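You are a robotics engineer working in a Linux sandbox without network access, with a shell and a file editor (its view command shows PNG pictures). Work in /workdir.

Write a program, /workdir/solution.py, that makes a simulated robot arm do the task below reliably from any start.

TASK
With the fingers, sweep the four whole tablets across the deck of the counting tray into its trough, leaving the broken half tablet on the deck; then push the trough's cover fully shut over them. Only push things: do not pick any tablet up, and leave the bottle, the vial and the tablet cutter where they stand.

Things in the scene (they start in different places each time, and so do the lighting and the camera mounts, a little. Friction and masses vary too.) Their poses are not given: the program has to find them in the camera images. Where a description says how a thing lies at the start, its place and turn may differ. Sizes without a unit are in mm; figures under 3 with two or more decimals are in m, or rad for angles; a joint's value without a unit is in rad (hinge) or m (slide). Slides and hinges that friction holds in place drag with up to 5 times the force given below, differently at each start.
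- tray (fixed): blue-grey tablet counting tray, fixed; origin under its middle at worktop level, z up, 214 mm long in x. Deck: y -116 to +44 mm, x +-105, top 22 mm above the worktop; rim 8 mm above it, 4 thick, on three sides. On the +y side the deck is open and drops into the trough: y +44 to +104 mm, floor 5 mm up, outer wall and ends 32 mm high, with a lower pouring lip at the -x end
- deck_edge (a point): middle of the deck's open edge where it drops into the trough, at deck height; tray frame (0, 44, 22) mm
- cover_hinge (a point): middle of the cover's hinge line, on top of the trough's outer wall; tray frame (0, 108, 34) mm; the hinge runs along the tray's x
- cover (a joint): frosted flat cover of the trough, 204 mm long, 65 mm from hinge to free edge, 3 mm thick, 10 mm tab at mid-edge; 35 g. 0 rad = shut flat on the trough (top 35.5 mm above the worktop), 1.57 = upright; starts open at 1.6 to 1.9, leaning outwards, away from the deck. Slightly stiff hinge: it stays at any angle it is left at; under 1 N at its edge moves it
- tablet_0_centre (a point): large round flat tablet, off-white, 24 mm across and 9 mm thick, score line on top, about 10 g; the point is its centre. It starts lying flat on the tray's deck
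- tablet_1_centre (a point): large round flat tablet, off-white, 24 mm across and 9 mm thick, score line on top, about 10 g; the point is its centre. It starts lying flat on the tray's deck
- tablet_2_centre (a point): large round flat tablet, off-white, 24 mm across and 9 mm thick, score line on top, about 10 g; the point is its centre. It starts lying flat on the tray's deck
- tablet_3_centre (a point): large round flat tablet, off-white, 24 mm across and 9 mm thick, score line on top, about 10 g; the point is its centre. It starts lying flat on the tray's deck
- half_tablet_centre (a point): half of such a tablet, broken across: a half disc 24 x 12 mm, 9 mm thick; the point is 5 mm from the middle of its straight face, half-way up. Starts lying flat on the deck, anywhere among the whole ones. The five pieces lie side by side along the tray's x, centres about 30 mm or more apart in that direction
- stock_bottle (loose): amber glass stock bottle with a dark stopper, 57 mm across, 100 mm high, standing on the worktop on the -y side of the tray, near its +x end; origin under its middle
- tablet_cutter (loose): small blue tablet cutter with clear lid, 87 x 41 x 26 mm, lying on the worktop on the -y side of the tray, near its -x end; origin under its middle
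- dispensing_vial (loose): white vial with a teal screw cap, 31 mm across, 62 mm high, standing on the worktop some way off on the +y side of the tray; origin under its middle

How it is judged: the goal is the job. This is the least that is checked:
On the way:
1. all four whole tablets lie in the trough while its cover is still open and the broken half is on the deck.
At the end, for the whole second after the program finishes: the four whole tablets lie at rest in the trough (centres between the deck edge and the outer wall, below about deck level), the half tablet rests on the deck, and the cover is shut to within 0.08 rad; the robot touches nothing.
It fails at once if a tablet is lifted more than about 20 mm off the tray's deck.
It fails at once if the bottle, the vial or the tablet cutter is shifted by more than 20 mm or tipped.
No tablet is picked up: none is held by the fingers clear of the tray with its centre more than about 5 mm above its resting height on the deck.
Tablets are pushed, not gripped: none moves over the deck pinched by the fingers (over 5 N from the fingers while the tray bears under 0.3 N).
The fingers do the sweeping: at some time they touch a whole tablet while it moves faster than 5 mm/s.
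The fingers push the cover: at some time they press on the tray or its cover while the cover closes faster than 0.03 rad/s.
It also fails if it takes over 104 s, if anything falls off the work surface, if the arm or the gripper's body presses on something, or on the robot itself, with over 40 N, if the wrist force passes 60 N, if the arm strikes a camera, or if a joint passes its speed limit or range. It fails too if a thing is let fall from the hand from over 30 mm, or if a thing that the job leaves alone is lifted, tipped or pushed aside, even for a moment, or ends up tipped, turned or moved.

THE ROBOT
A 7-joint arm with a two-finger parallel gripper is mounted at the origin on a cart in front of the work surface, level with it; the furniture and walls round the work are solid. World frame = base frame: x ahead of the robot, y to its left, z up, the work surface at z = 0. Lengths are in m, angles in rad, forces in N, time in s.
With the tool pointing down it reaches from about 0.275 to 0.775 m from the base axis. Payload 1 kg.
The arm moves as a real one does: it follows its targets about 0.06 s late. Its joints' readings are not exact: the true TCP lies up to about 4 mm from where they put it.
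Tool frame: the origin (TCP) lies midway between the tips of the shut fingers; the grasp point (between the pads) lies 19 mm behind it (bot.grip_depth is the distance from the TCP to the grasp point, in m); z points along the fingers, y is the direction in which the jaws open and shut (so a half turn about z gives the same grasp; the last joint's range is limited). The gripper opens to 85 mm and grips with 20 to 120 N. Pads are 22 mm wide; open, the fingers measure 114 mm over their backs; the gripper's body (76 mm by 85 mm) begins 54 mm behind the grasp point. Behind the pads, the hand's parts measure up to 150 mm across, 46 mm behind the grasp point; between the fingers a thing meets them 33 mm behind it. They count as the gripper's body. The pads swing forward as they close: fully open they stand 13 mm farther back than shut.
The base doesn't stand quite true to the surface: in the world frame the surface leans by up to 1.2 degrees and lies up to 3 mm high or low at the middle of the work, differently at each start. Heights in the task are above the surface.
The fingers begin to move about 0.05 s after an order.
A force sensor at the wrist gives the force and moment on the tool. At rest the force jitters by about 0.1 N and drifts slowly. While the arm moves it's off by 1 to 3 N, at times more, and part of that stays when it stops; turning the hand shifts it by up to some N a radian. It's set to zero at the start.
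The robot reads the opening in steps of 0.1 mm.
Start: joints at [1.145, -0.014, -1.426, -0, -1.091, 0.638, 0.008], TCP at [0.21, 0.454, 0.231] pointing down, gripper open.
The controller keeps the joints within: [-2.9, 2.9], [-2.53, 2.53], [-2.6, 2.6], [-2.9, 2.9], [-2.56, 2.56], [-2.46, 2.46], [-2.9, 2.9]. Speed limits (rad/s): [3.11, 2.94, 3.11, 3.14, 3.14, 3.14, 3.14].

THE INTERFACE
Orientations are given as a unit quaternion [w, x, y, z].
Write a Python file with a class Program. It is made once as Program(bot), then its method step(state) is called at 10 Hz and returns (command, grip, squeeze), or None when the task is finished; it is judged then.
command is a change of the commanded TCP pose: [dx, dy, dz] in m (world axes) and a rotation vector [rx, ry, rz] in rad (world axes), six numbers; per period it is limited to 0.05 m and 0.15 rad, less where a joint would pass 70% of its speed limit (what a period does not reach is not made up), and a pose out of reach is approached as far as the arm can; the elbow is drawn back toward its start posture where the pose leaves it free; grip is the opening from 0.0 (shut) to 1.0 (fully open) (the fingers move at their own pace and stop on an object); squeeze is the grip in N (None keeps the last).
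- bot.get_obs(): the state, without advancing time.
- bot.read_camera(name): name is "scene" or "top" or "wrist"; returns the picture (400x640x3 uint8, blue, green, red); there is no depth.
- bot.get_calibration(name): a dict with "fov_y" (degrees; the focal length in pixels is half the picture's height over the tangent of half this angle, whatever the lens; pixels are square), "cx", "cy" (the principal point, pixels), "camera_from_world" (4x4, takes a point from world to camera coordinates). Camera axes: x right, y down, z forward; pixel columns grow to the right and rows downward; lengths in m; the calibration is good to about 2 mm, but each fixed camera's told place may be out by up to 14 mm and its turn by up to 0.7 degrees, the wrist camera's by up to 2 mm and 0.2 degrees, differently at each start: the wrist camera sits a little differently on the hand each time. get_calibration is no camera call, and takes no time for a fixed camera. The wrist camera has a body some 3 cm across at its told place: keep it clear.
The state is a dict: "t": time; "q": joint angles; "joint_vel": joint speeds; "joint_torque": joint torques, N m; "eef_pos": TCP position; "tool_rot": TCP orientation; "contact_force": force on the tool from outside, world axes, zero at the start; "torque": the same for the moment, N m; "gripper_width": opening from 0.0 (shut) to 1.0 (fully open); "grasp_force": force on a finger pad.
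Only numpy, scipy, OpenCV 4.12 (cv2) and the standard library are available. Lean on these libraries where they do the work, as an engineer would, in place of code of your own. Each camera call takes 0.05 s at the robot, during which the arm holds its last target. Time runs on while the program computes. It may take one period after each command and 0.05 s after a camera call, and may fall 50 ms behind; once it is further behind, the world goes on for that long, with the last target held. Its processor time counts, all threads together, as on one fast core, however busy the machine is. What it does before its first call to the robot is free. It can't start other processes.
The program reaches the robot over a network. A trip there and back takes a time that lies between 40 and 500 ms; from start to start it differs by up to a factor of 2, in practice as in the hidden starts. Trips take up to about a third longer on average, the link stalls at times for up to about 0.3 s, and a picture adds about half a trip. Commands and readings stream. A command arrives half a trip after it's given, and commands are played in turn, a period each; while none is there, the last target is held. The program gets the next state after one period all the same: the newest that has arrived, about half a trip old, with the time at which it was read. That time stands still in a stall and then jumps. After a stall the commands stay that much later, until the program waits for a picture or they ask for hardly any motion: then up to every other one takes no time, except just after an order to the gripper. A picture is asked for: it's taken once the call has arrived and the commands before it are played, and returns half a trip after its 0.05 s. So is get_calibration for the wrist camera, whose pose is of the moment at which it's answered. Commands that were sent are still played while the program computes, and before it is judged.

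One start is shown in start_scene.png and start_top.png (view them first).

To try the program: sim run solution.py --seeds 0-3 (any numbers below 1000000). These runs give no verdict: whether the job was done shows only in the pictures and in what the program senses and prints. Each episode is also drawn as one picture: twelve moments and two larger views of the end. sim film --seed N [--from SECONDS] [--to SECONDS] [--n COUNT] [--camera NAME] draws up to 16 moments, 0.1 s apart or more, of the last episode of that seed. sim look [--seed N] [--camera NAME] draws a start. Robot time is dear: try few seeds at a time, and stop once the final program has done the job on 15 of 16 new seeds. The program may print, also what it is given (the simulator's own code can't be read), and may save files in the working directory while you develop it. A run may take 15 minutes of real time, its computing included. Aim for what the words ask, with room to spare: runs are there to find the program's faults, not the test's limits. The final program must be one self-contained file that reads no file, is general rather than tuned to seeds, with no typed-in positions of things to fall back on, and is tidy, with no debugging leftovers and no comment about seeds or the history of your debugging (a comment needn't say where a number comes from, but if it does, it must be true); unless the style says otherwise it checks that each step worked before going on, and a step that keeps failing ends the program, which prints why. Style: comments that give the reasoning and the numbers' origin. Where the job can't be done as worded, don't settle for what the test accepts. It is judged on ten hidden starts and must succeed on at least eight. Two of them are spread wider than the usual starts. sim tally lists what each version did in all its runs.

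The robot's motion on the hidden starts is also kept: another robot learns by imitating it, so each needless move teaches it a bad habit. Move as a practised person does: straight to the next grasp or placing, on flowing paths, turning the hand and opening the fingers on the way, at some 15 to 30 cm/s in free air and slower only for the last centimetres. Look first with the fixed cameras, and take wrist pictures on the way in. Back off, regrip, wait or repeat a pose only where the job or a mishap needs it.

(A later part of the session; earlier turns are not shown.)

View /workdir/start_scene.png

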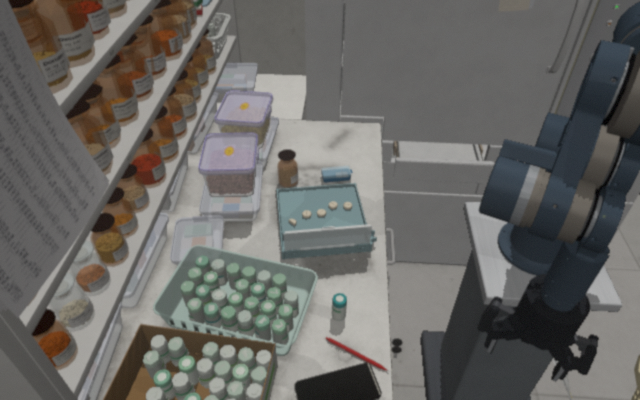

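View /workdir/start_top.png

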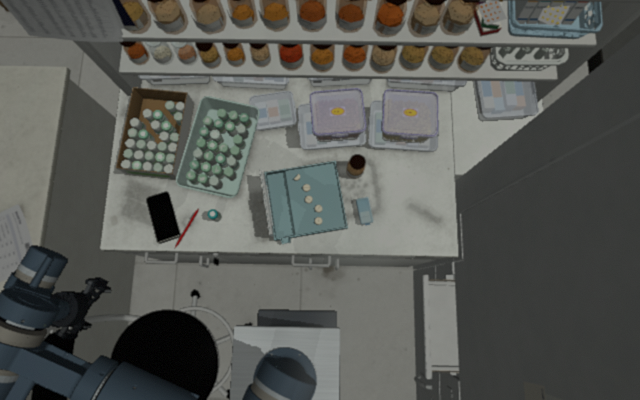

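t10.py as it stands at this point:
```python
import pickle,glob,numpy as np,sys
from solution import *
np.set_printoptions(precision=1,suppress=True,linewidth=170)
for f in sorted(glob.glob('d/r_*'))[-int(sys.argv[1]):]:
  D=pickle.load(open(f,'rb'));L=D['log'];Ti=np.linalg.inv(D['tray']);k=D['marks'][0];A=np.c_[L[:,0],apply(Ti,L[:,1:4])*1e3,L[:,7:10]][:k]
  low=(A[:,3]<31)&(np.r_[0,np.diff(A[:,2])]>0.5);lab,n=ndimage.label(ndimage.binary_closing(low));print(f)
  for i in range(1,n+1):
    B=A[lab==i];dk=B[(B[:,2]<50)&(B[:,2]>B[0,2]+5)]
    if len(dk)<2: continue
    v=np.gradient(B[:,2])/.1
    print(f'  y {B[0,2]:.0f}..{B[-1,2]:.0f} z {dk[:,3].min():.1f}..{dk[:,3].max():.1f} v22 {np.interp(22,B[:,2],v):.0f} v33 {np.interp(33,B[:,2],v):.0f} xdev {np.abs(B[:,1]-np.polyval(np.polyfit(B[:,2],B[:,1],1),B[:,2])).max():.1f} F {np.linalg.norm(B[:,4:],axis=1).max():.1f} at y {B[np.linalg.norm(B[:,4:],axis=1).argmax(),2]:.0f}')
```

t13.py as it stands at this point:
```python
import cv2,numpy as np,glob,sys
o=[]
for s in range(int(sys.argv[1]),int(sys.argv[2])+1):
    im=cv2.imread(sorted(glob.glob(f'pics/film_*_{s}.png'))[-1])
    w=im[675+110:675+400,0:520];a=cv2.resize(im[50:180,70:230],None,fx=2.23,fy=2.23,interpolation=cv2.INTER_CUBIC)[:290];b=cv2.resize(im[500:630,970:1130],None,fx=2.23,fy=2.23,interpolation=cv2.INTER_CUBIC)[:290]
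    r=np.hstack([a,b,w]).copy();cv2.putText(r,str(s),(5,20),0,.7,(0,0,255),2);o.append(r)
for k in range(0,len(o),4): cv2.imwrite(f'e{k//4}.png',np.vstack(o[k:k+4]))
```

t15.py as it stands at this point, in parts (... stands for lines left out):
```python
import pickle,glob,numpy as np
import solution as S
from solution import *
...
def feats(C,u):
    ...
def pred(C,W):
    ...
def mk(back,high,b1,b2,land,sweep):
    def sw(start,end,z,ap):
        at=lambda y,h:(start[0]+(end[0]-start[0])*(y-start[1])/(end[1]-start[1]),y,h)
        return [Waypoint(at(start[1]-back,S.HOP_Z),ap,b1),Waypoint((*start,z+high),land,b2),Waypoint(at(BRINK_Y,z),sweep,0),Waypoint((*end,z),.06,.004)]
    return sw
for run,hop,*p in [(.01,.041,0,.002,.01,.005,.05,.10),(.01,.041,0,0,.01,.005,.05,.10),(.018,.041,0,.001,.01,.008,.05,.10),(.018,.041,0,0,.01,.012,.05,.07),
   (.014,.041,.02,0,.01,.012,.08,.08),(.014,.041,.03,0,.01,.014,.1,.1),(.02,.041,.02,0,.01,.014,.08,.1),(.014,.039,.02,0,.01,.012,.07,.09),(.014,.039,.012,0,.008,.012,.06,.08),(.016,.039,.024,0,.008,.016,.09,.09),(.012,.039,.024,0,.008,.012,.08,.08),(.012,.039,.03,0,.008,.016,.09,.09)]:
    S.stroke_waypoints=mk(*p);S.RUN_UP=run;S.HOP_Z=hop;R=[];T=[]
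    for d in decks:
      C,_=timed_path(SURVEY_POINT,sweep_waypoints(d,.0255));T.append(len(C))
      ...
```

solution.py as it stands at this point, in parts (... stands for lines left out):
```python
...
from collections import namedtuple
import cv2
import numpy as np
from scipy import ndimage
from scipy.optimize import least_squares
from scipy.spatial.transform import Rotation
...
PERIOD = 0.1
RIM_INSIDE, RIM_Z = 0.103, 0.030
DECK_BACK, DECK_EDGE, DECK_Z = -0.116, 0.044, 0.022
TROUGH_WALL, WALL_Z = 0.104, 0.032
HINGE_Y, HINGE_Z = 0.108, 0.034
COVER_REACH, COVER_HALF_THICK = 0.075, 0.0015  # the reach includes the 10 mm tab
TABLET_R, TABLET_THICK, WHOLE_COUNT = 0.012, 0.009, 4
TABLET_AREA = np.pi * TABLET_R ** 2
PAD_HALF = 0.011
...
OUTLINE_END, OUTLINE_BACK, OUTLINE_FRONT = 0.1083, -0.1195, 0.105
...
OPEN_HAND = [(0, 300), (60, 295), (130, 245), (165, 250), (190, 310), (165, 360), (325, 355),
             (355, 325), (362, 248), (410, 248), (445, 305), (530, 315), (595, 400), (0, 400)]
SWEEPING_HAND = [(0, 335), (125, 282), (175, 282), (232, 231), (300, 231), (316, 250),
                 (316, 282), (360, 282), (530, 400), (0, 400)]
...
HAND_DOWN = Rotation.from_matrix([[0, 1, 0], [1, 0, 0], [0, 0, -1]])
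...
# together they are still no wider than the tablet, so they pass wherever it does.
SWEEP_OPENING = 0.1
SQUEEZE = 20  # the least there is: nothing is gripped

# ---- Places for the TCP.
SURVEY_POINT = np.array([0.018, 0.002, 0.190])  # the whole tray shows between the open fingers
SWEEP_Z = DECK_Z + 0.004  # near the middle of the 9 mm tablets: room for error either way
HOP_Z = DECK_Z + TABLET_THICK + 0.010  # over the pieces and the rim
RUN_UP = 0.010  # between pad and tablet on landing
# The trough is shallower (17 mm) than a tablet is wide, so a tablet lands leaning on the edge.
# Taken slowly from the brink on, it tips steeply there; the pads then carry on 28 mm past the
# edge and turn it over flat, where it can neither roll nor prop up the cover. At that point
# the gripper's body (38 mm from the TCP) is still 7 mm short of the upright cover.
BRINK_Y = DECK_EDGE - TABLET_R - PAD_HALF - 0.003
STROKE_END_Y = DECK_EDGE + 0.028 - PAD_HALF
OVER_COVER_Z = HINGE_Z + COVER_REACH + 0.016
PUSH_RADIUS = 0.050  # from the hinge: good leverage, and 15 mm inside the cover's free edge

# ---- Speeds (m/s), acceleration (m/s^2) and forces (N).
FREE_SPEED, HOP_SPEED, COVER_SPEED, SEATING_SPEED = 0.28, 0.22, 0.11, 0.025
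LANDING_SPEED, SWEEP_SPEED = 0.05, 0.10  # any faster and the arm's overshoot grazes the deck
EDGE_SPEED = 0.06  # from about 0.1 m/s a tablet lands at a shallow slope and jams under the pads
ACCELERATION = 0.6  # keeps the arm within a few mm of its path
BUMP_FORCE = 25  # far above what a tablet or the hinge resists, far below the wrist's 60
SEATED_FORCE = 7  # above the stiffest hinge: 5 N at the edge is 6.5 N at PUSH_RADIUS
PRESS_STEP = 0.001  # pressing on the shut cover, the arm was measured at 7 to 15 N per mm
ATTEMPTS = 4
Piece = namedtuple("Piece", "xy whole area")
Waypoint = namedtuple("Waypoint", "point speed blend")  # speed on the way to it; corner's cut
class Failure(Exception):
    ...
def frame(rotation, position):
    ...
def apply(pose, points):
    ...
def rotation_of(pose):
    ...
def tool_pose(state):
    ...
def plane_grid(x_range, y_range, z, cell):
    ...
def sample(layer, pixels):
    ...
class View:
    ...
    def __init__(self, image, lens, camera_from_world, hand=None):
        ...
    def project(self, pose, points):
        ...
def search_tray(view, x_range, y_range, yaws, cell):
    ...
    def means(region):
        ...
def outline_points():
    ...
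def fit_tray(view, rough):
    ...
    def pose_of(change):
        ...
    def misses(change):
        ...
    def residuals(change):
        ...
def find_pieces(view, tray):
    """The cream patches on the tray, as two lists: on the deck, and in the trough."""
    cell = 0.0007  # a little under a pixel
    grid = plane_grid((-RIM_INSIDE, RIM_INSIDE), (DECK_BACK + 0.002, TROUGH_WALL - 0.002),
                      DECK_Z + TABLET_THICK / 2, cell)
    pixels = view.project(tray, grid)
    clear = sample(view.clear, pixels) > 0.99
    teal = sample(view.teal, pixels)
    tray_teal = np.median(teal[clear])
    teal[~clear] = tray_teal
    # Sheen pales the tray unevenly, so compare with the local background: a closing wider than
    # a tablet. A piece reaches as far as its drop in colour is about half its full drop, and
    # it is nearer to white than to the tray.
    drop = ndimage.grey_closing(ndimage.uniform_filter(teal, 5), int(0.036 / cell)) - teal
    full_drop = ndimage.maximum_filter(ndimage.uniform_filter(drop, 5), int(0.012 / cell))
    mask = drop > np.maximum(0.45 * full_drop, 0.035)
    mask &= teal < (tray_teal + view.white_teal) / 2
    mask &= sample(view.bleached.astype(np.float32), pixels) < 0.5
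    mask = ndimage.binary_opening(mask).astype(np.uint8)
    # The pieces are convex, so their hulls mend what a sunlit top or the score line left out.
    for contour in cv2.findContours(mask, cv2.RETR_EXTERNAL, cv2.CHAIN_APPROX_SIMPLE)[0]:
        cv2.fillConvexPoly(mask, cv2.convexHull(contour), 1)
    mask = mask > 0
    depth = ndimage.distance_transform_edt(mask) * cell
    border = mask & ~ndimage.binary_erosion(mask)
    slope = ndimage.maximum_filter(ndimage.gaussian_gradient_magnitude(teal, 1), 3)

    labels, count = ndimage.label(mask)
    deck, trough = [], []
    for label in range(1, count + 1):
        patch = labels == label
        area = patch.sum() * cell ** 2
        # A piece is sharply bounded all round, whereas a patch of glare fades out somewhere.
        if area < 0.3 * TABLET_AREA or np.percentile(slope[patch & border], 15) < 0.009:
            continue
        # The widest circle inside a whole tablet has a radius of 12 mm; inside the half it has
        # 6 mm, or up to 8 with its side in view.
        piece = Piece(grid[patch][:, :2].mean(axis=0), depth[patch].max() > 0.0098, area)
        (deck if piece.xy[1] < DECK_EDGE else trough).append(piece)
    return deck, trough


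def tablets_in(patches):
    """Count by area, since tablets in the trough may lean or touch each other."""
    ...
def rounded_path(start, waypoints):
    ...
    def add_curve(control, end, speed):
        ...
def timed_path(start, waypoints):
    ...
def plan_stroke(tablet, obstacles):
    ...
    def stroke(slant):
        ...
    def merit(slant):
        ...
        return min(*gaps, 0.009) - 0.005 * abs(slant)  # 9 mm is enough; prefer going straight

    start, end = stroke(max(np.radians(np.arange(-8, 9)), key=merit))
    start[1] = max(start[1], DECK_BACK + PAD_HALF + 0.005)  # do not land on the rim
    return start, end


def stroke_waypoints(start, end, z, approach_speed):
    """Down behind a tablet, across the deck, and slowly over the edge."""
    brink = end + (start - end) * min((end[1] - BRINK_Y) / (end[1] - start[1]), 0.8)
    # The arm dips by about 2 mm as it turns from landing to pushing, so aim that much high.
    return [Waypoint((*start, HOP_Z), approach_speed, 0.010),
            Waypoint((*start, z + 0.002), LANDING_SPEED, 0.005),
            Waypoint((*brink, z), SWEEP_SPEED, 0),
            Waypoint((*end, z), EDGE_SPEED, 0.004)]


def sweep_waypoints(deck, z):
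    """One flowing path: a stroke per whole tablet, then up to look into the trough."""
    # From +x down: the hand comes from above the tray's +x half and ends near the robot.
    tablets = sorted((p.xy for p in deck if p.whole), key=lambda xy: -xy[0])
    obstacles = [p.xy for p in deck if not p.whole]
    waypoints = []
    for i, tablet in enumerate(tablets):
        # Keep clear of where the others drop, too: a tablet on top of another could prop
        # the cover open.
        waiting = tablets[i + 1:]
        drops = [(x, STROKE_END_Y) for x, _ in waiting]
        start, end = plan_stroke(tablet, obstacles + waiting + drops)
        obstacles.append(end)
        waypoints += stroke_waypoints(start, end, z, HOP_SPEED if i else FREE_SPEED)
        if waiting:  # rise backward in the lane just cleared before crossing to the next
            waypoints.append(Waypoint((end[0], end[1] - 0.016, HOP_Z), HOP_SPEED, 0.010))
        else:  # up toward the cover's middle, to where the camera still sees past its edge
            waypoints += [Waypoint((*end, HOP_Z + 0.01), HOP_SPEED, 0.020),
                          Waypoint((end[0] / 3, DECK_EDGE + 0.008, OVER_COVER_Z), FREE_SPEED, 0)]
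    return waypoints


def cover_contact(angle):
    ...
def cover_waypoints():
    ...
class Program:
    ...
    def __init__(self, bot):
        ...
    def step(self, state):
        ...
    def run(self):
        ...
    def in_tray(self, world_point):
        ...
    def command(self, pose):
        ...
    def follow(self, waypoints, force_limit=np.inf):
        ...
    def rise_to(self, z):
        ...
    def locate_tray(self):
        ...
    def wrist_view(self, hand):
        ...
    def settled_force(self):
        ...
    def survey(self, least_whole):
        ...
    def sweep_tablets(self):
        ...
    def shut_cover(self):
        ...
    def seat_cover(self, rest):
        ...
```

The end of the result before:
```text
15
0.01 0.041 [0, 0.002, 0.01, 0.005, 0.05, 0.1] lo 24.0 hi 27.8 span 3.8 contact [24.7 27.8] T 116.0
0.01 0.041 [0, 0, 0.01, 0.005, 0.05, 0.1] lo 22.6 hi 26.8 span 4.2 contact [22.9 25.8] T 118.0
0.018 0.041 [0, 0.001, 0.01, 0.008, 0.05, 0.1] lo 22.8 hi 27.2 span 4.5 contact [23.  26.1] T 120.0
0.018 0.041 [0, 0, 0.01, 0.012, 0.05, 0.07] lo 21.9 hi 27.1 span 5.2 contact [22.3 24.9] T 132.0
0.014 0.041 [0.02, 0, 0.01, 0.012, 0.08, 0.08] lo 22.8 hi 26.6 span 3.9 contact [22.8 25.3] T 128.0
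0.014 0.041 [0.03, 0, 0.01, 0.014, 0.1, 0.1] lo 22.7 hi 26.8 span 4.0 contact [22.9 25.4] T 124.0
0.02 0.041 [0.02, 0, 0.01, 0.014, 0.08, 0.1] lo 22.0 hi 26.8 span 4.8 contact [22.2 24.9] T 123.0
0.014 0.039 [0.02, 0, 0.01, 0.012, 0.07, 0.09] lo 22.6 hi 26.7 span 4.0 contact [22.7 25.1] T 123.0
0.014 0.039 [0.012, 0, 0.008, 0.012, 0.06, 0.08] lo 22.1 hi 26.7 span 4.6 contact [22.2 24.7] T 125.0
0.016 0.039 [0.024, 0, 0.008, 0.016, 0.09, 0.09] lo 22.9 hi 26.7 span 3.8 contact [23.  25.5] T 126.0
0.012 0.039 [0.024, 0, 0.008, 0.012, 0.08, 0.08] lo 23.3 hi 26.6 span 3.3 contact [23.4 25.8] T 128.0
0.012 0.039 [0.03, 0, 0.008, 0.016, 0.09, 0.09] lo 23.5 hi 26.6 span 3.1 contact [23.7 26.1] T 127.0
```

```bash
cd /workdir; python3 - <<'E'
s=open('solution.py').read()
a=s.index('def stroke_waypoints');b=s.index('def sweep_waypoints')
s=s[:a]+'''def stroke_waypoints(start, end, z, approach_speed):
    """Glide in behind a tablet, cross the deck, and go slowly over the edge."""
    def in_lane(y, height):
        return end[0] + (start[0] - end[0]) * (end[1] - y) / (end[1] - start[1]), y, height

    # The arm overshoots a steep landing by 2 to 4 mm, which would scrape the deck, while a
    # late one would put the pads on top of the tablet. A shallow glide avoids both.
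    glide_y = max(start[1] - GLIDE, DECK_BACK + PAD_HALF)
    return [Waypoint(in_lane(glide_y, HOP_Z), approach_speed, 0.008),
            Waypoint((*start, z), SWEEP_SPEED, RUN_UP),
            Waypoint(in_lane(max(BRINK_Y, start[1] + RUN_UP), z), SWEEP_SPEED, 0),
            Waypoint((*end, z), EDGE_SPEED, 0.004)]


'''+s[b:]
s=s.replace("RUN_UP = 0.010  # between pad and tablet on landing\n","GLIDE, RUN_UP = 0.024, 0.012  # lengths of the way down, and of the level run up to the tablet\n")
s=s.replace("HOP_Z = DECK_Z + TABLET_THICK + 0.010","HOP_Z = DECK_Z + TABLET_THICK + 0.008")
s=s.replace("LANDING_SPEED, SWEEP_SPEED = 0.05, 0.10  # any faster and the arm's overshoot grazes the deck","SWEEP_SPEED = 0.09  # the arm's overshoot toward the deck grows with this")
open('solution.py','w').write(s)
import cv2,numpy as np,glob,pickle,old,solution
for f in sorted(glob.glob('d/r_*'))[-3:]:
  D=pickle.load(open(f,'rb'));w=D['views'][1]
  if w['open']:continue
  for S in(old,solution):
    v=S.View(w['image'],w['lens'],w['cfw'],S.SWEEPING_HAND);rng=np.random.default_rng(0)
    print(f[-12:],S.__name__,[S.tablets_in(S.find_pieces(v,w['tray']@S.frame(S.Rotation.identity(),rng.normal(0,.0007,3)*(k>0)))[1]) for k in range(20)])
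E
sed -i 's/^for run,hop,\*p in .*/for run,hop,*p in [(.012,.039,0)]:/; /^   (.014,.041,.02/d; s/S.stroke_waypoints=mk(\*p);//; s/sweep_waypoints(d,.0255)/sweep_waypoints(d,SWEEP_Z)/' t15.py; python3 t15.py
```

```text
_536_-65.pkl old [3, 4, 3, 4, 3, 4, 3, 4, 3, 4, 3, 3, 3, 4, 3, 3, 3, 3, 3, 4]
_536_-65.pkl solution [4, 4, 4, 4, 4, 4, 4, 4, 4, 4, 4, 4, 4, 4, 4, 4, 4, 4, 4, 5]
527_-104.pkl old [3, 4, 4, 4, 3, 4, 4, 4, 3, 4, 4, 4, 4, 4, 4, 4, 4, 4, 4, 3]
527_-104.pkl solution [4, 4, 4, 4, 4, 4, 4, 4, 4, 4, 4, 4, 4, 4, 4, 4, 4, 4, 4, 4]
15
0.012 0.039 [0] lo 23.3 hi 27.2 span 3.8 contact [23.5 26. ] T 123.0
```

```bash
cd /workdir; python3 - <<'E'
s=open('solution.py').read()
s=s.replace("depth = ndimage.distance_transform_edt(mask) * cell","depth = ndimage.distance_transform_edt(np.pad(mask, 1))[1:-1, 1:-1] * cell")
a=s.index("        area = patch.sum()");b=s.index("        (deck if piece")
s=s[:a]+'''        # The widest circle inside a whole tablet has a radius of 12 mm; inside the half it has
        # 6 mm, or up to 8 with its side in view; inside a tablet on its edge, 4.5 mm.
        area, radius = patch.sum() * cell ** 2, depth[patch].max()
        if area < 0.3 * TABLET_AREA or radius < 0.003:
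            continue  # a speck, or a sliver of the cover
        if np.percentile(slope[patch & border], 15) < 0.009:
            continue  # glare: it fades out somewhere, where a piece is sharp all round
        piece = Piece(grid[patch][:, :2].mean(axis=0), radius > 0.0098, area)
'''+s[b:]
open('solution.py','w').write(s)
import numpy as np,glob,pickle,solution as S,collections
bad=collections.Counter();n=0
for f in sorted(glob.glob('d/r_*'))[9:]:
  D=pickle.load(open(f,'rb'));w=D['views'][-1]
  if w['open']:
    w=D['views'][1]
    if w['open']:continue
  v=S.View(w['image'],w['lens'],w['cfw'],S.SWEEPING_HAND);rng=np.random.default_rng(0);n+=1
  for k in range(20):
    d,t=S.find_pieces(v,w['tray']@S.frame(S.Rotation.identity(),rng.normal(0,.001,3)*(k>0)))
    if S.tablets_in(t)!=4 or any(p.whole for p in d): bad[f]+=1
print(n,bad)
E
sed -i 's/^for run,hop,\*p in .*/for run,hop,*p in [(.012,.039,.024,.09),(.012,.039,.024,.08),(.012,.039,.03,.09),(.012,.039,.03,.08),(.009,.039,.024,.08),(.009,.039,.03,.09),(.012,.039,.036,.1)]:/; s/S.RUN_UP=run;/S.GLIDE,S.SWEEP_SPEED=p;S.RUN_UP=run;/' t15.py; python3 t15.py
```

```text
19 Counter()
15
0.012 0.039 [0.024, 0.09] lo 23.3 hi 27.2 span 3.8 contact [23.5 26. ] T 123.0
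0.012 0.039 [0.024, 0.08] lo 23.9 hi 27.1 span 3.2 contact [24.  26.3] T 128.0
0.012 0.039 [0.03, 0.09] lo 23.7 hi 27.2 span 3.5 contact [23.8 26.3] T 126.0
0.012 0.039 [0.03, 0.08] lo 24.2 hi 27.1 span 2.9 contact [24.3 26.4] T 132.0
0.009 0.039 [0.024, 0.08] lo 23.7 hi 27.1 span 3.5 contact [23.8 26.2] T 126.0
0.009 0.039 [0.03, 0.09] lo 23.6 hi 27.2 span 3.6 contact [23.8 26.2] T 125.0
0.012 0.039 [0.036, 0.1] lo 23.3 hi 27.3 span 3.9 contact [23.8 26.2] T 125.0
```

```bash
cd /workdir; sed -i 's/^SWEEP_SPEED = 0.09 /SWEEP_SPEED = 0.08 /' solution.py; cat solution.py dev_tail.py > dev.py; sim run dev.py --seeds 2002,2006,1006 | grep -v drawn; python3 t10.py 3
```

```text
seed 2002: ran (22.22 s, 0.28 s of it while the program computed)
  peaks (forces smoothed over 0.04 s; joint_speed as a share of its limit): {'wrist_N': 9.12, 'joint_speed': 0.23}
  printed:
    deck (-74,5 h313) (-39,-13 W509) (3,6 W482) (39,-1 W490) (73,-20 W497)
    trough (-38,73 W434) (1,73 W423) (37,73 W432) (67,72 W434)
    sweep Fmax [1.5 1.4 2.4]
    press 9.2 N at 35.4 cmd 35.0
    Done: the whole tablets are in the trough and the cover is shut.
    d/r_1799218044_520_-39.pkl [519.7 -38.5   3.3] [-0.1 -0.  -9.1]
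seed 2006: ran (22.74 s, 0.26 s of it while the program computed)
  peaks (forces smoothed over 0.04 s; joint_speed as a share of its limit): {'wrist_N': 16.59, 'joint_speed': 0.26}
  printed:
    deck (-74,9 W521) (-34,4 W508) (2,6 W496) (38,-11 h289) (73,-12 W481)
    deck (38,-11 h289)
    trough (-73,74 W432) (-34,74 W420) (-1,73 W425) (65,73 W433)
    sweep Fmax [1.2 1.9 7.3]
    press 0.4 N at 35.2 cmd 35.0
    press 0.0 N at 35.2 cmd 34.0
    press 16.6 N at 34.8 cmd 33.0
    Done: the whole tablets are in the trough and the cover is shut.
    d/r_1799218043_510_-34.pkl [510.4 -33.6  -1. ] [-0.1 -0.6 -2.3]
seed 1006: ran (22.0 s, 0.25 s of it while the program computed)
  peaks (forces smoothed over 0.04 s; joint_speed as a share of its limit): {'wrist_N': 28.92, 'joint_speed': 0.25}
  printed:
    deck (-71,-26 h304) (-35,-18 W509) (-3,-19 W494) (35,5 W485) (70,-0 W489)
    trough (-34,75 W424) (-1,75 W420) (33,74 W419) (65,74 W428)
    sweep Fmax [1.1 1.2 1.8]
    press 28.6 N at 36.8 cmd 35.0
    Done: the whole tablets are in the trough and the cover is shut.
    d/r_1799218047_506_-129.pkl [ 506.3 -128.6   -0.4] [ 1.  -0.9 -5.6]
3 run
d/r_1799218043_510_-34.pkl
  y -51..60 z 24.2..27.4 v22 64 v33 57 xdev 1.5 F 1.5 at y 51
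  y -23..60 z 25.6..27.5 v22 65 v33 61 xdev 1.1 F 7.4 at y 48
  y -30..59 z 25.7..28.4 v22 66 v33 60 xdev 1.1 F 5.4 at y 49
  y -24..62 z 25.4..27.9 v22 65 v33 59 xdev 1.0 F 3.3 at y 47
d/r_1799218044_520_-39.pkl
  y -46..60 z 24.4..27.1 v22 64 v33 59 xdev 1.8 F 2.1 at y 47
  y -30..59 z 24.5..26.9 v22 62 v33 57 xdev 1.4 F 2.4 at y 48
  y -28..60 z 24.6..27.5 v22 65 v33 58 xdev 1.4 F 2.1 at y 50
  y -45..62 z 24.6..27.3 v22 65 v33 58 xdev 1.1 F 1.9 at y 49
d/r_1799218047_506_-129.pkl
  y -33..60 z 23.9..26.7 v22 65 v33 57 xdev 1.1 F 0.9 at y -0
  y -32..60 z 26.4..27.1 v22 64 v33 59 xdev 1.5 F 0.7 at y 60
  y -56..60 z 26.4..27.1 v22 68 v33 59 xdev 1.8 F 0.9 at y -32
  y -54..62 z 24.3..26.6 v22 64 v33 61 xdev 1.4 F 1.1 at y 62
```

```bash
cd /workdir; python3 - <<'E'
s=open('solution.py').read()
s=s.replace('''DECK_BACK + PAD_HALF)
    return [''','''DECK_BACK + PAD_HALF)
    edge_z = z - 0.0007  # once the overshoot is past, the arm runs about this much high
    return [''')
s=s.replace("start[1] + RUN_UP), z), SWEEP_SPEED, 0)","start[1] + RUN_UP), edge_z), SWEEP_SPEED, 0)").replace("Waypoint((*end, z), EDGE_SPEED","Waypoint((*end, edge_z), EDGE_SPEED")
open('solution.py','w').write(s)
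E
awk 'length>100' solution.py; md5sum solution.py; sim run solution.py --seeds 3000-3007 | grep -v drawn | grep -v printed; python3 t13.py 3000 3007
```

View /workdir/e0.png

View /workdir/e1.png

```text
94cd1fee720e2b23da6bf79447f95b02  solution.py
seed 3000: ran (23.8 s, 0.27 s of it while the program computed)
  peaks (forces smoothed over 0.04 s; joint_speed as a share of its limit): {'wrist_N': 23.2, 'joint_speed': 0.24}
    Done: the whole tablets are in the trough and the cover is shut.
seed 3001: ran (23.9 s, 0.29 s of it while the program computed)
  peaks (forces smoothed over 0.04 s; joint_speed as a share of its limit): {'wrist_N': 13.83, 'joint_speed': 0.27}
    Done: the whole tablets are in the trough and the cover is shut.
seed 3002: ran (22.17 s, 0.28 s of it while the program computed)
  peaks (forces smoothed over 0.04 s; joint_speed as a share of its limit): {'wrist_N': 10.92, 'joint_speed': 0.28}
    Done: the whole tablets are in the trough and the cover is shut.
seed 3003: ran (23.98 s, 0.29 s of it while the program computed)
  peaks (forces smoothed over 0.04 s; joint_speed as a share of its limit): {'wrist_N': 19.53, 'joint_speed': 0.24}
    Done: the whole tablets are in the trough and the cover is shut.
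seed 3004: ran (23.04 s, 0.34 s of it while the program computed)
  peaks (forces smoothed over 0.04 s; joint_speed as a share of its limit): {'wrist_N': 17.24, 'joint_speed': 0.28}
    Done: the whole tablets are in the trough and the cover is shut.
seed 3005: ran (24.13 s, 0.3 s of it while the program computed)
  peaks (forces smoothed over 0.04 s; joint_speed as a share of its limit): {'wrist_N': 11.0, 'joint_speed': 0.27}
    Done: the whole tablets are in the trough and the cover is shut.
seed 3006: ran (21.88 s, 0.35 s of it while the program computed)
  peaks (forces smoothed over 0.04 s; joint_speed as a share of its limit): {'wrist_N': 14.53, 'joint_speed': 0.25}
    Done: the whole tablets are in the trough and the cover is shut.
seed 3007: ran (24.0 s, 0.4 s of it while the program computed)
  peaks (forces smoothed over 0.04 s; joint_speed as a share of its limit): {'wrist_N': 20.4, 'joint_speed': 0.26}
    Done: the whole tablets are in the trough and the cover is shut.
8 run
```

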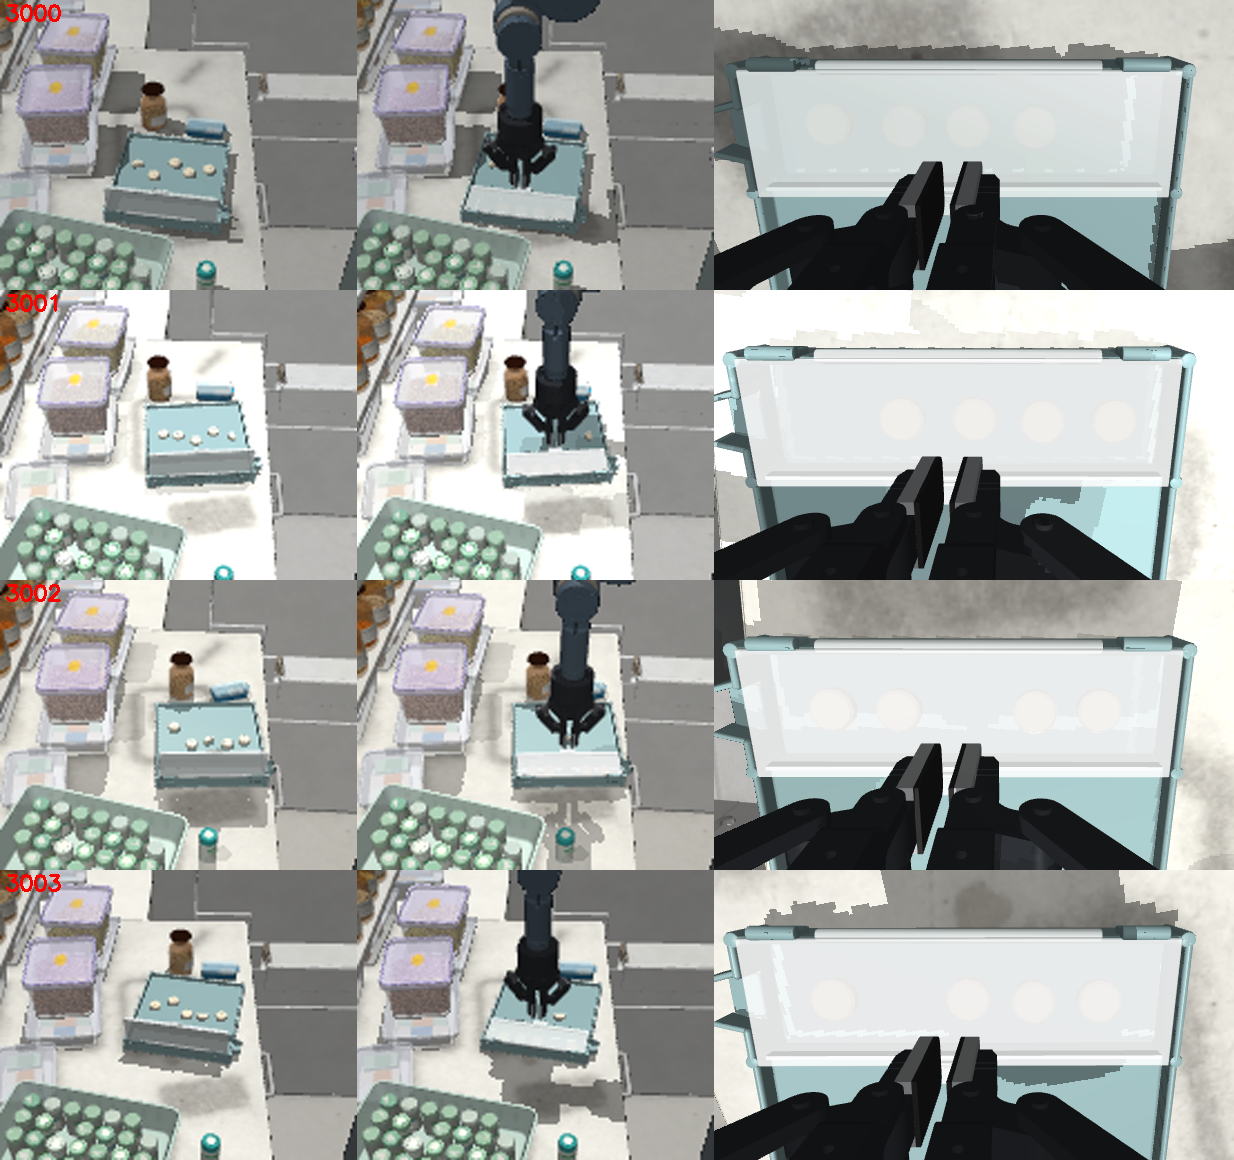

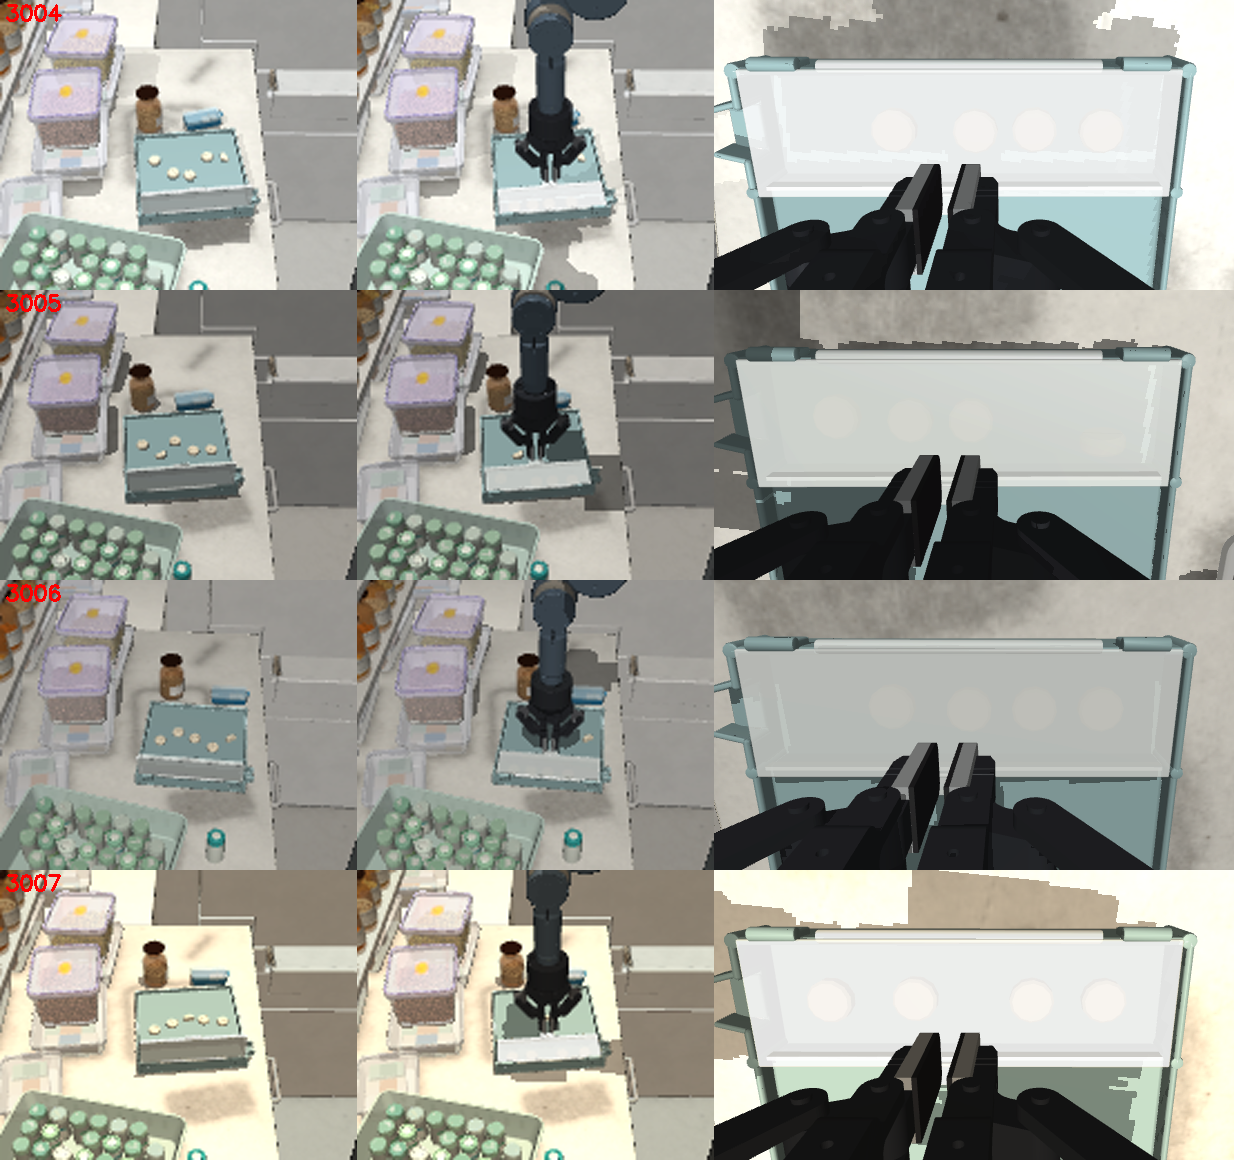

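```bash
cd /workdir; sim run solution.py --seeds 3008-3015 | grep -v drawn | grep -v printed; python3 t13.py 3008 3015
```

View /workdir/e0.png

View /workdir/e1.png

```text
seed 3008: ran (23.32 s, 0.26 s of it while the program computed)
  peaks (forces smoothed over 0.04 s; joint_speed as a share of its limit): {'wrist_N': 16.33, 'joint_speed': 0.28}
    Done: the whole tablets are in the trough and the cover is shut.
seed 3009: ran (21.44 s, 0.29 s of it while the program computed)
  peaks (forces smoothed over 0.04 s; joint_speed as a share of its limit): {'wrist_N': 18.46, 'joint_speed': 0.24}
    Done: the whole tablets are in the trough and the cover is shut.
seed 3010: ran (24.47 s, 0.25 s of it while the program computed)
  peaks (forces smoothed over 0.04 s; joint_speed as a share of its limit): {'wrist_N': 18.48, 'joint_speed': 0.24}
    Done: the whole tablets are in the trough and the cover is shut.
seed 3011: ran (23.63 s, 0.28 s of it while the program computed)
  peaks (forces smoothed over 0.04 s; joint_speed as a share of its limit): {'wrist_N': 14.44, 'joint_speed': 0.27}
    Done: the whole tablets are in the trough and the cover is shut.
seed 3012: ran (25.02 s, 0.25 s of it while the program computed)
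  peaks (forces smoothed over 0.04 s; joint_speed as a share of its limit): {'wrist_N': 14.3, 'joint_speed': 0.29}
    Done: the whole tablets are in the trough and the cover is shut.
seed 3013: ran (23.52 s, 0.27 s of it while the program computed)
  peaks (forces smoothed over 0.04 s; joint_speed as a share of its limit): {'wrist_N': 19.3, 'joint_speed': 0.24}
    Done: the whole tablets are in the trough and the cover is shut.
seed 3014: ran (23.93 s, 0.27 s of it while the program computed)
  peaks (forces smoothed over 0.04 s; joint_speed as a share of its limit): {'wrist_N': 11.79, 'joint_speed': 0.24}
    Done: the whole tablets are in the trough and the cover is shut.
seed 3015: ran (22.52 s, 0.23 s of it while the program computed)
  peaks (forces smoothed over 0.04 s; joint_speed as a share of its limit): {'wrist_N': 12.86, 'joint_speed': 0.27}
    Done: the whole tablets are in the trough and the cover is shut.
8 run
```

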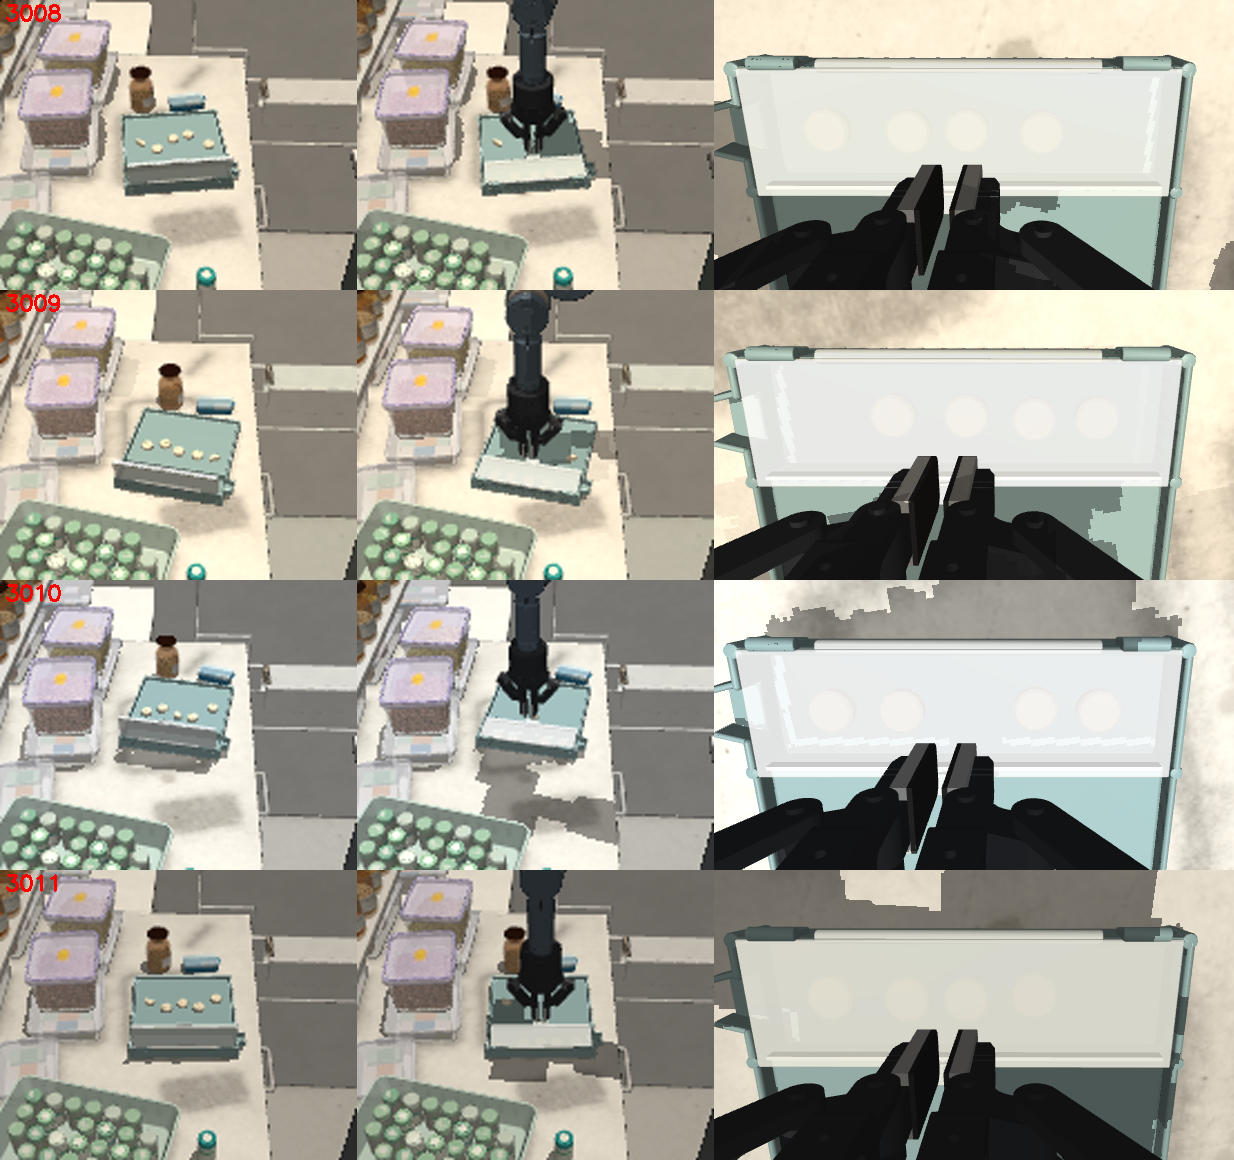

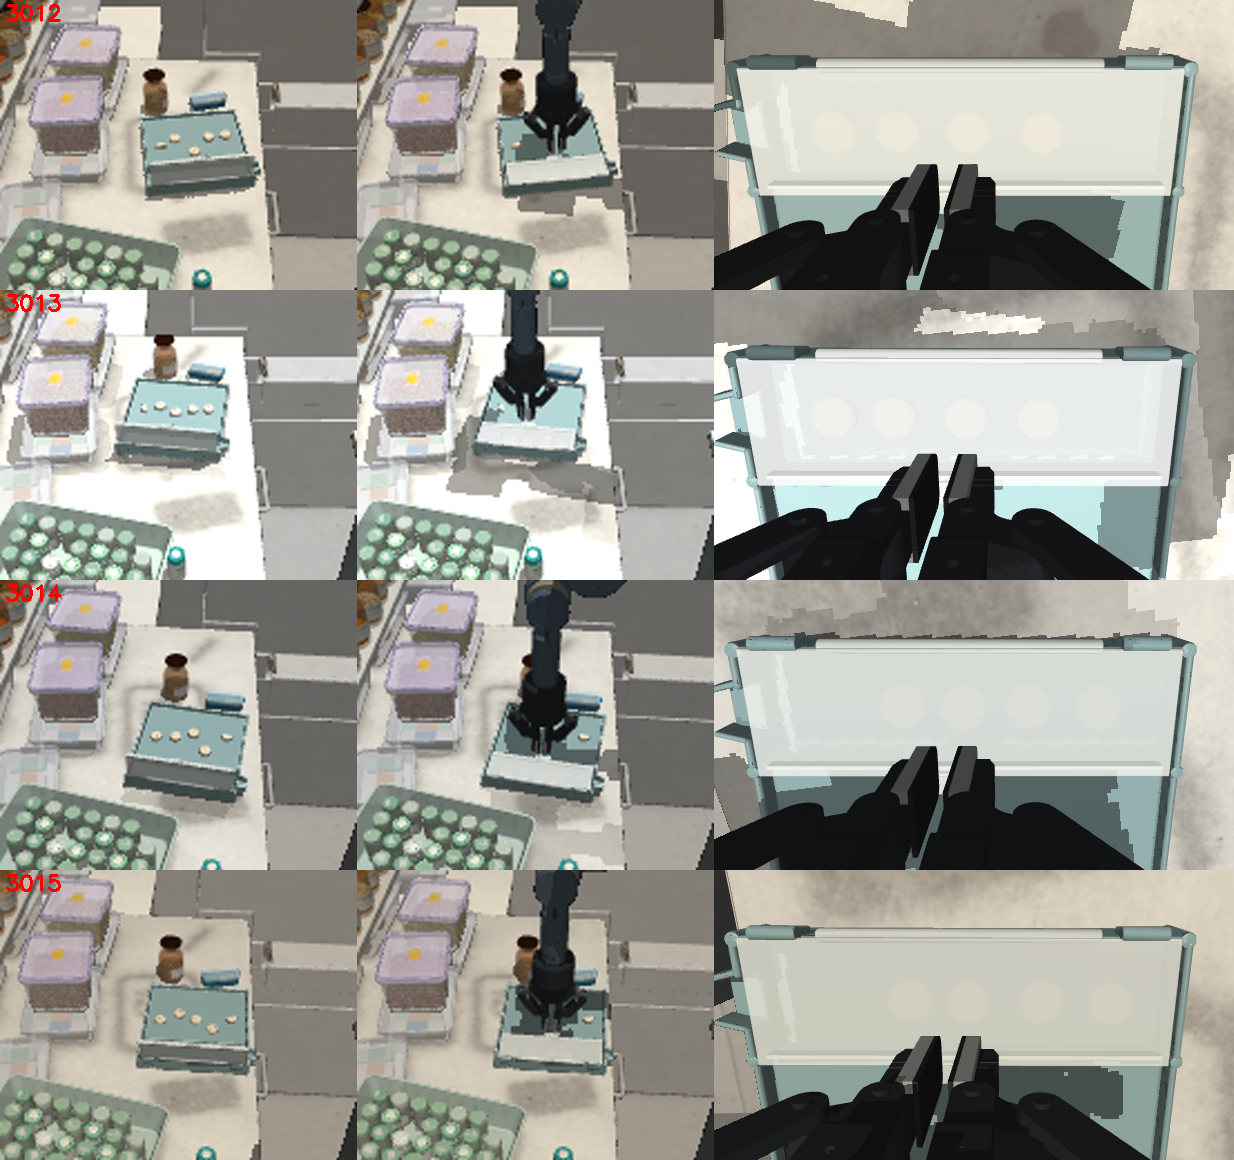

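```bash
cd /workdir; for s in 3000 3002 3007 3010; do sim film --seed $s --from 19.2 --to 19.6 --n 2 --camera scene; done; sim film --seed 3005 --from 17 --to 19.5 --n 4 --camera wrist; python3 - <<'E'
import cv2,glob,numpy as np
o=[cv2.imread(sorted(glob.glob(f'pics/part_*_{s}.png'))[-1]) for s in (3000,3002,3007,3010,3005)];print([a.shape for a in o])
W=max(a.shape[1] for a in o);cv2.imwrite('m.png',np.vstack([np.pad(a,((0,0),(0,W-a.shape[1]),(0,0))) for a in o]))
E
md5sum solution.py; sim tally | tail -12
```

View /workdir/m.png

```text
picture: /workdir/pics/part_1_3000.png
picture: /workdir/pics/part_2_3002.png
picture: /workdir/pics/part_3_3007.png
picture: /workdir/pics/part_4_3010.png
picture: /workdir/pics/part_5_3005.png
[(450, 1200, 3), (450, 1200, 3), (450, 1200, 3), (450, 1200, 3), (900, 1200, 3)]
94cd1fee720e2b23da6bf79447f95b02  solution.py
version 6, dev.py: 3 runs, on seeds 0,24,91; peak wrist force 21 N, highest fall 4 mm, largest shift of a thing to be left alone 0 mm
version 7, dev.py: 3 runs, on seeds 0,24,91; peak wrist force 21 N, highest fall 2 mm, largest shift of a thing to be left alone 0 mm
version 8, dev.py: 4 runs, on seeds 38,70,82,120; peak wrist force 24 N, highest fall 2 mm, largest shift of a thing to be left alone 0 mm
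version 9, fault.py: 1 runs, on seeds 13; peak wrist force 11 N, highest fall 2 mm, largest shift of a thing to be left alone 0 mm
version 10, dev.py: 4 runs, on seeds 24,38,200-201; peak wrist force 30 N, highest fall 2 mm, largest shift of a thing to be left alone 0 mm
version 11, dev.py: 4 runs, on seeds 24,38,70,201; peak wrist force 22 N, highest fall 2 mm, largest shift of a thing to be left alone 0 mm
version 12, solution.py: 16 runs, on seeds 1000-1015; peak wrist force 30 N, highest fall 2 mm, largest shift of a thing to be left alone 0 mm
version 13, dev.py: 2 runs, on seeds 1006,1009; peak wrist force 30 N, highest fall 2 mm, largest shift of a thing to be left alone 0 mm
version 14, solution.py: 9 runs, on seeds 1009,2000-2007; peak wrist force 27 N, highest fall 2 mm, largest shift of a thing to be left alone 0 mm
version 15, dev.py: 3 runs, on seeds 2000,2002-2003; peak wrist force 27 N, highest fall 2 mm, largest shift of a thing to be left alone 0 mm
version 16, dev.py: 3 runs, on seeds 1006,2002,2006; peak wrist force 29 N, highest fall 2 mm, largest shift of a thing to be left alone 0 mm
version 17, solution.py as it stands: 16 runs, on seeds 3000-3015; peak wrist force 23 N, highest fall 2 mm, largest shift of a thing to be left alone 0 mm
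```

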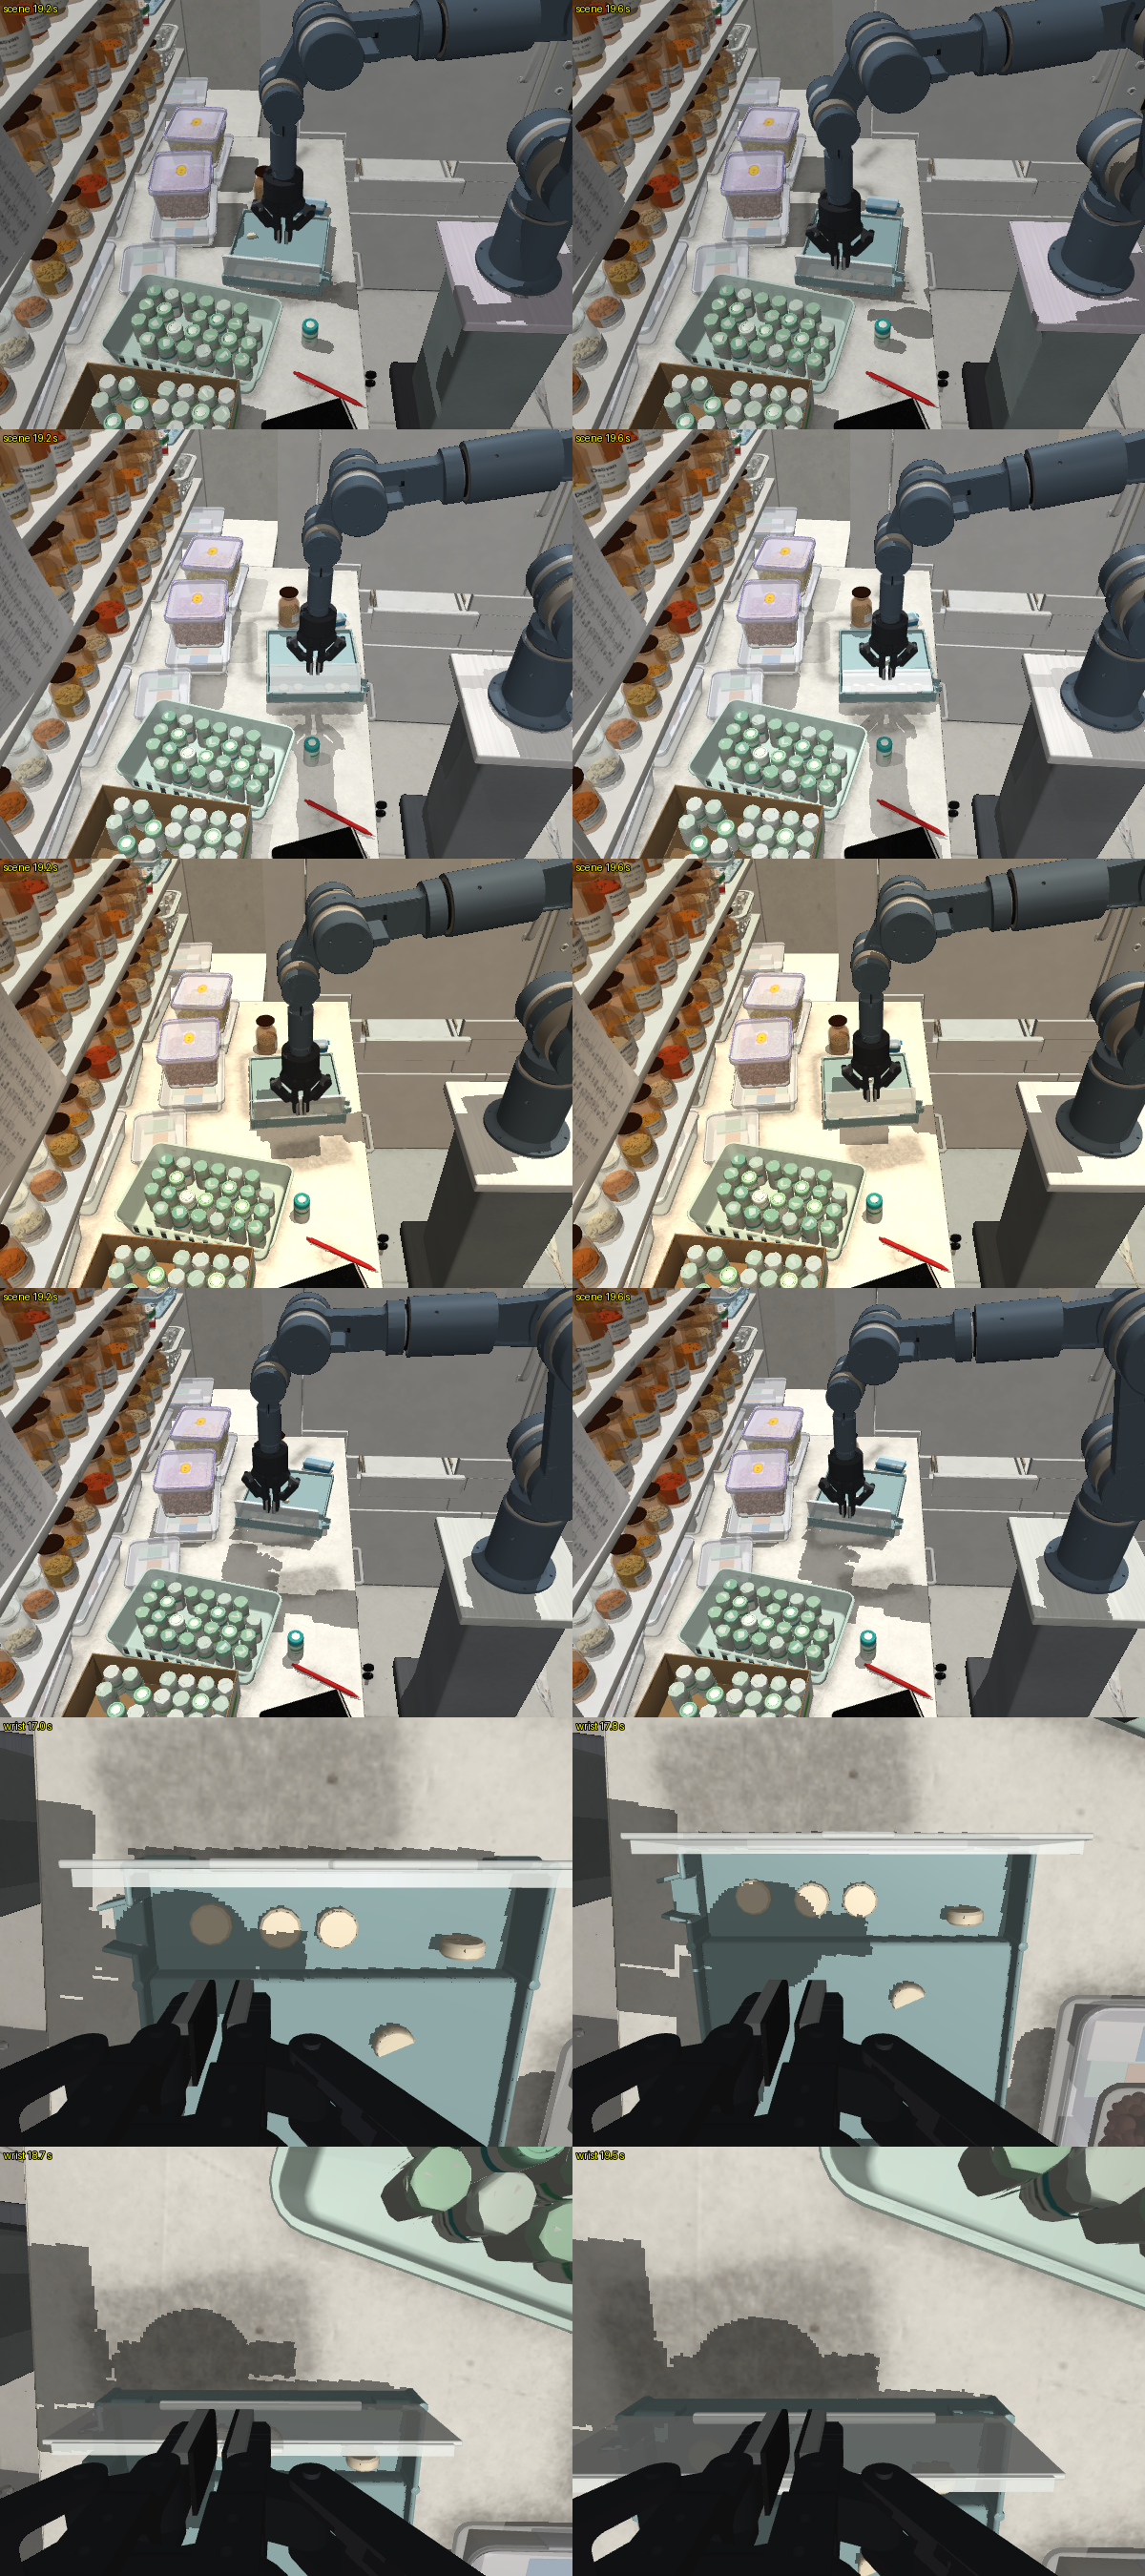

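```bash
cd /workdir; rm -rf t[0-9]*.py p[01].py dev*.py touch*.py fault*.py old.py common.txt W.npy m*.png e[01].png d tops __pycache__; ls; md5sum solution.py
```

```text
pics
solution.py
start_scene.png
start_top.png
94cd1fee720e2b23da6bf79447f95b02  solution.py
```

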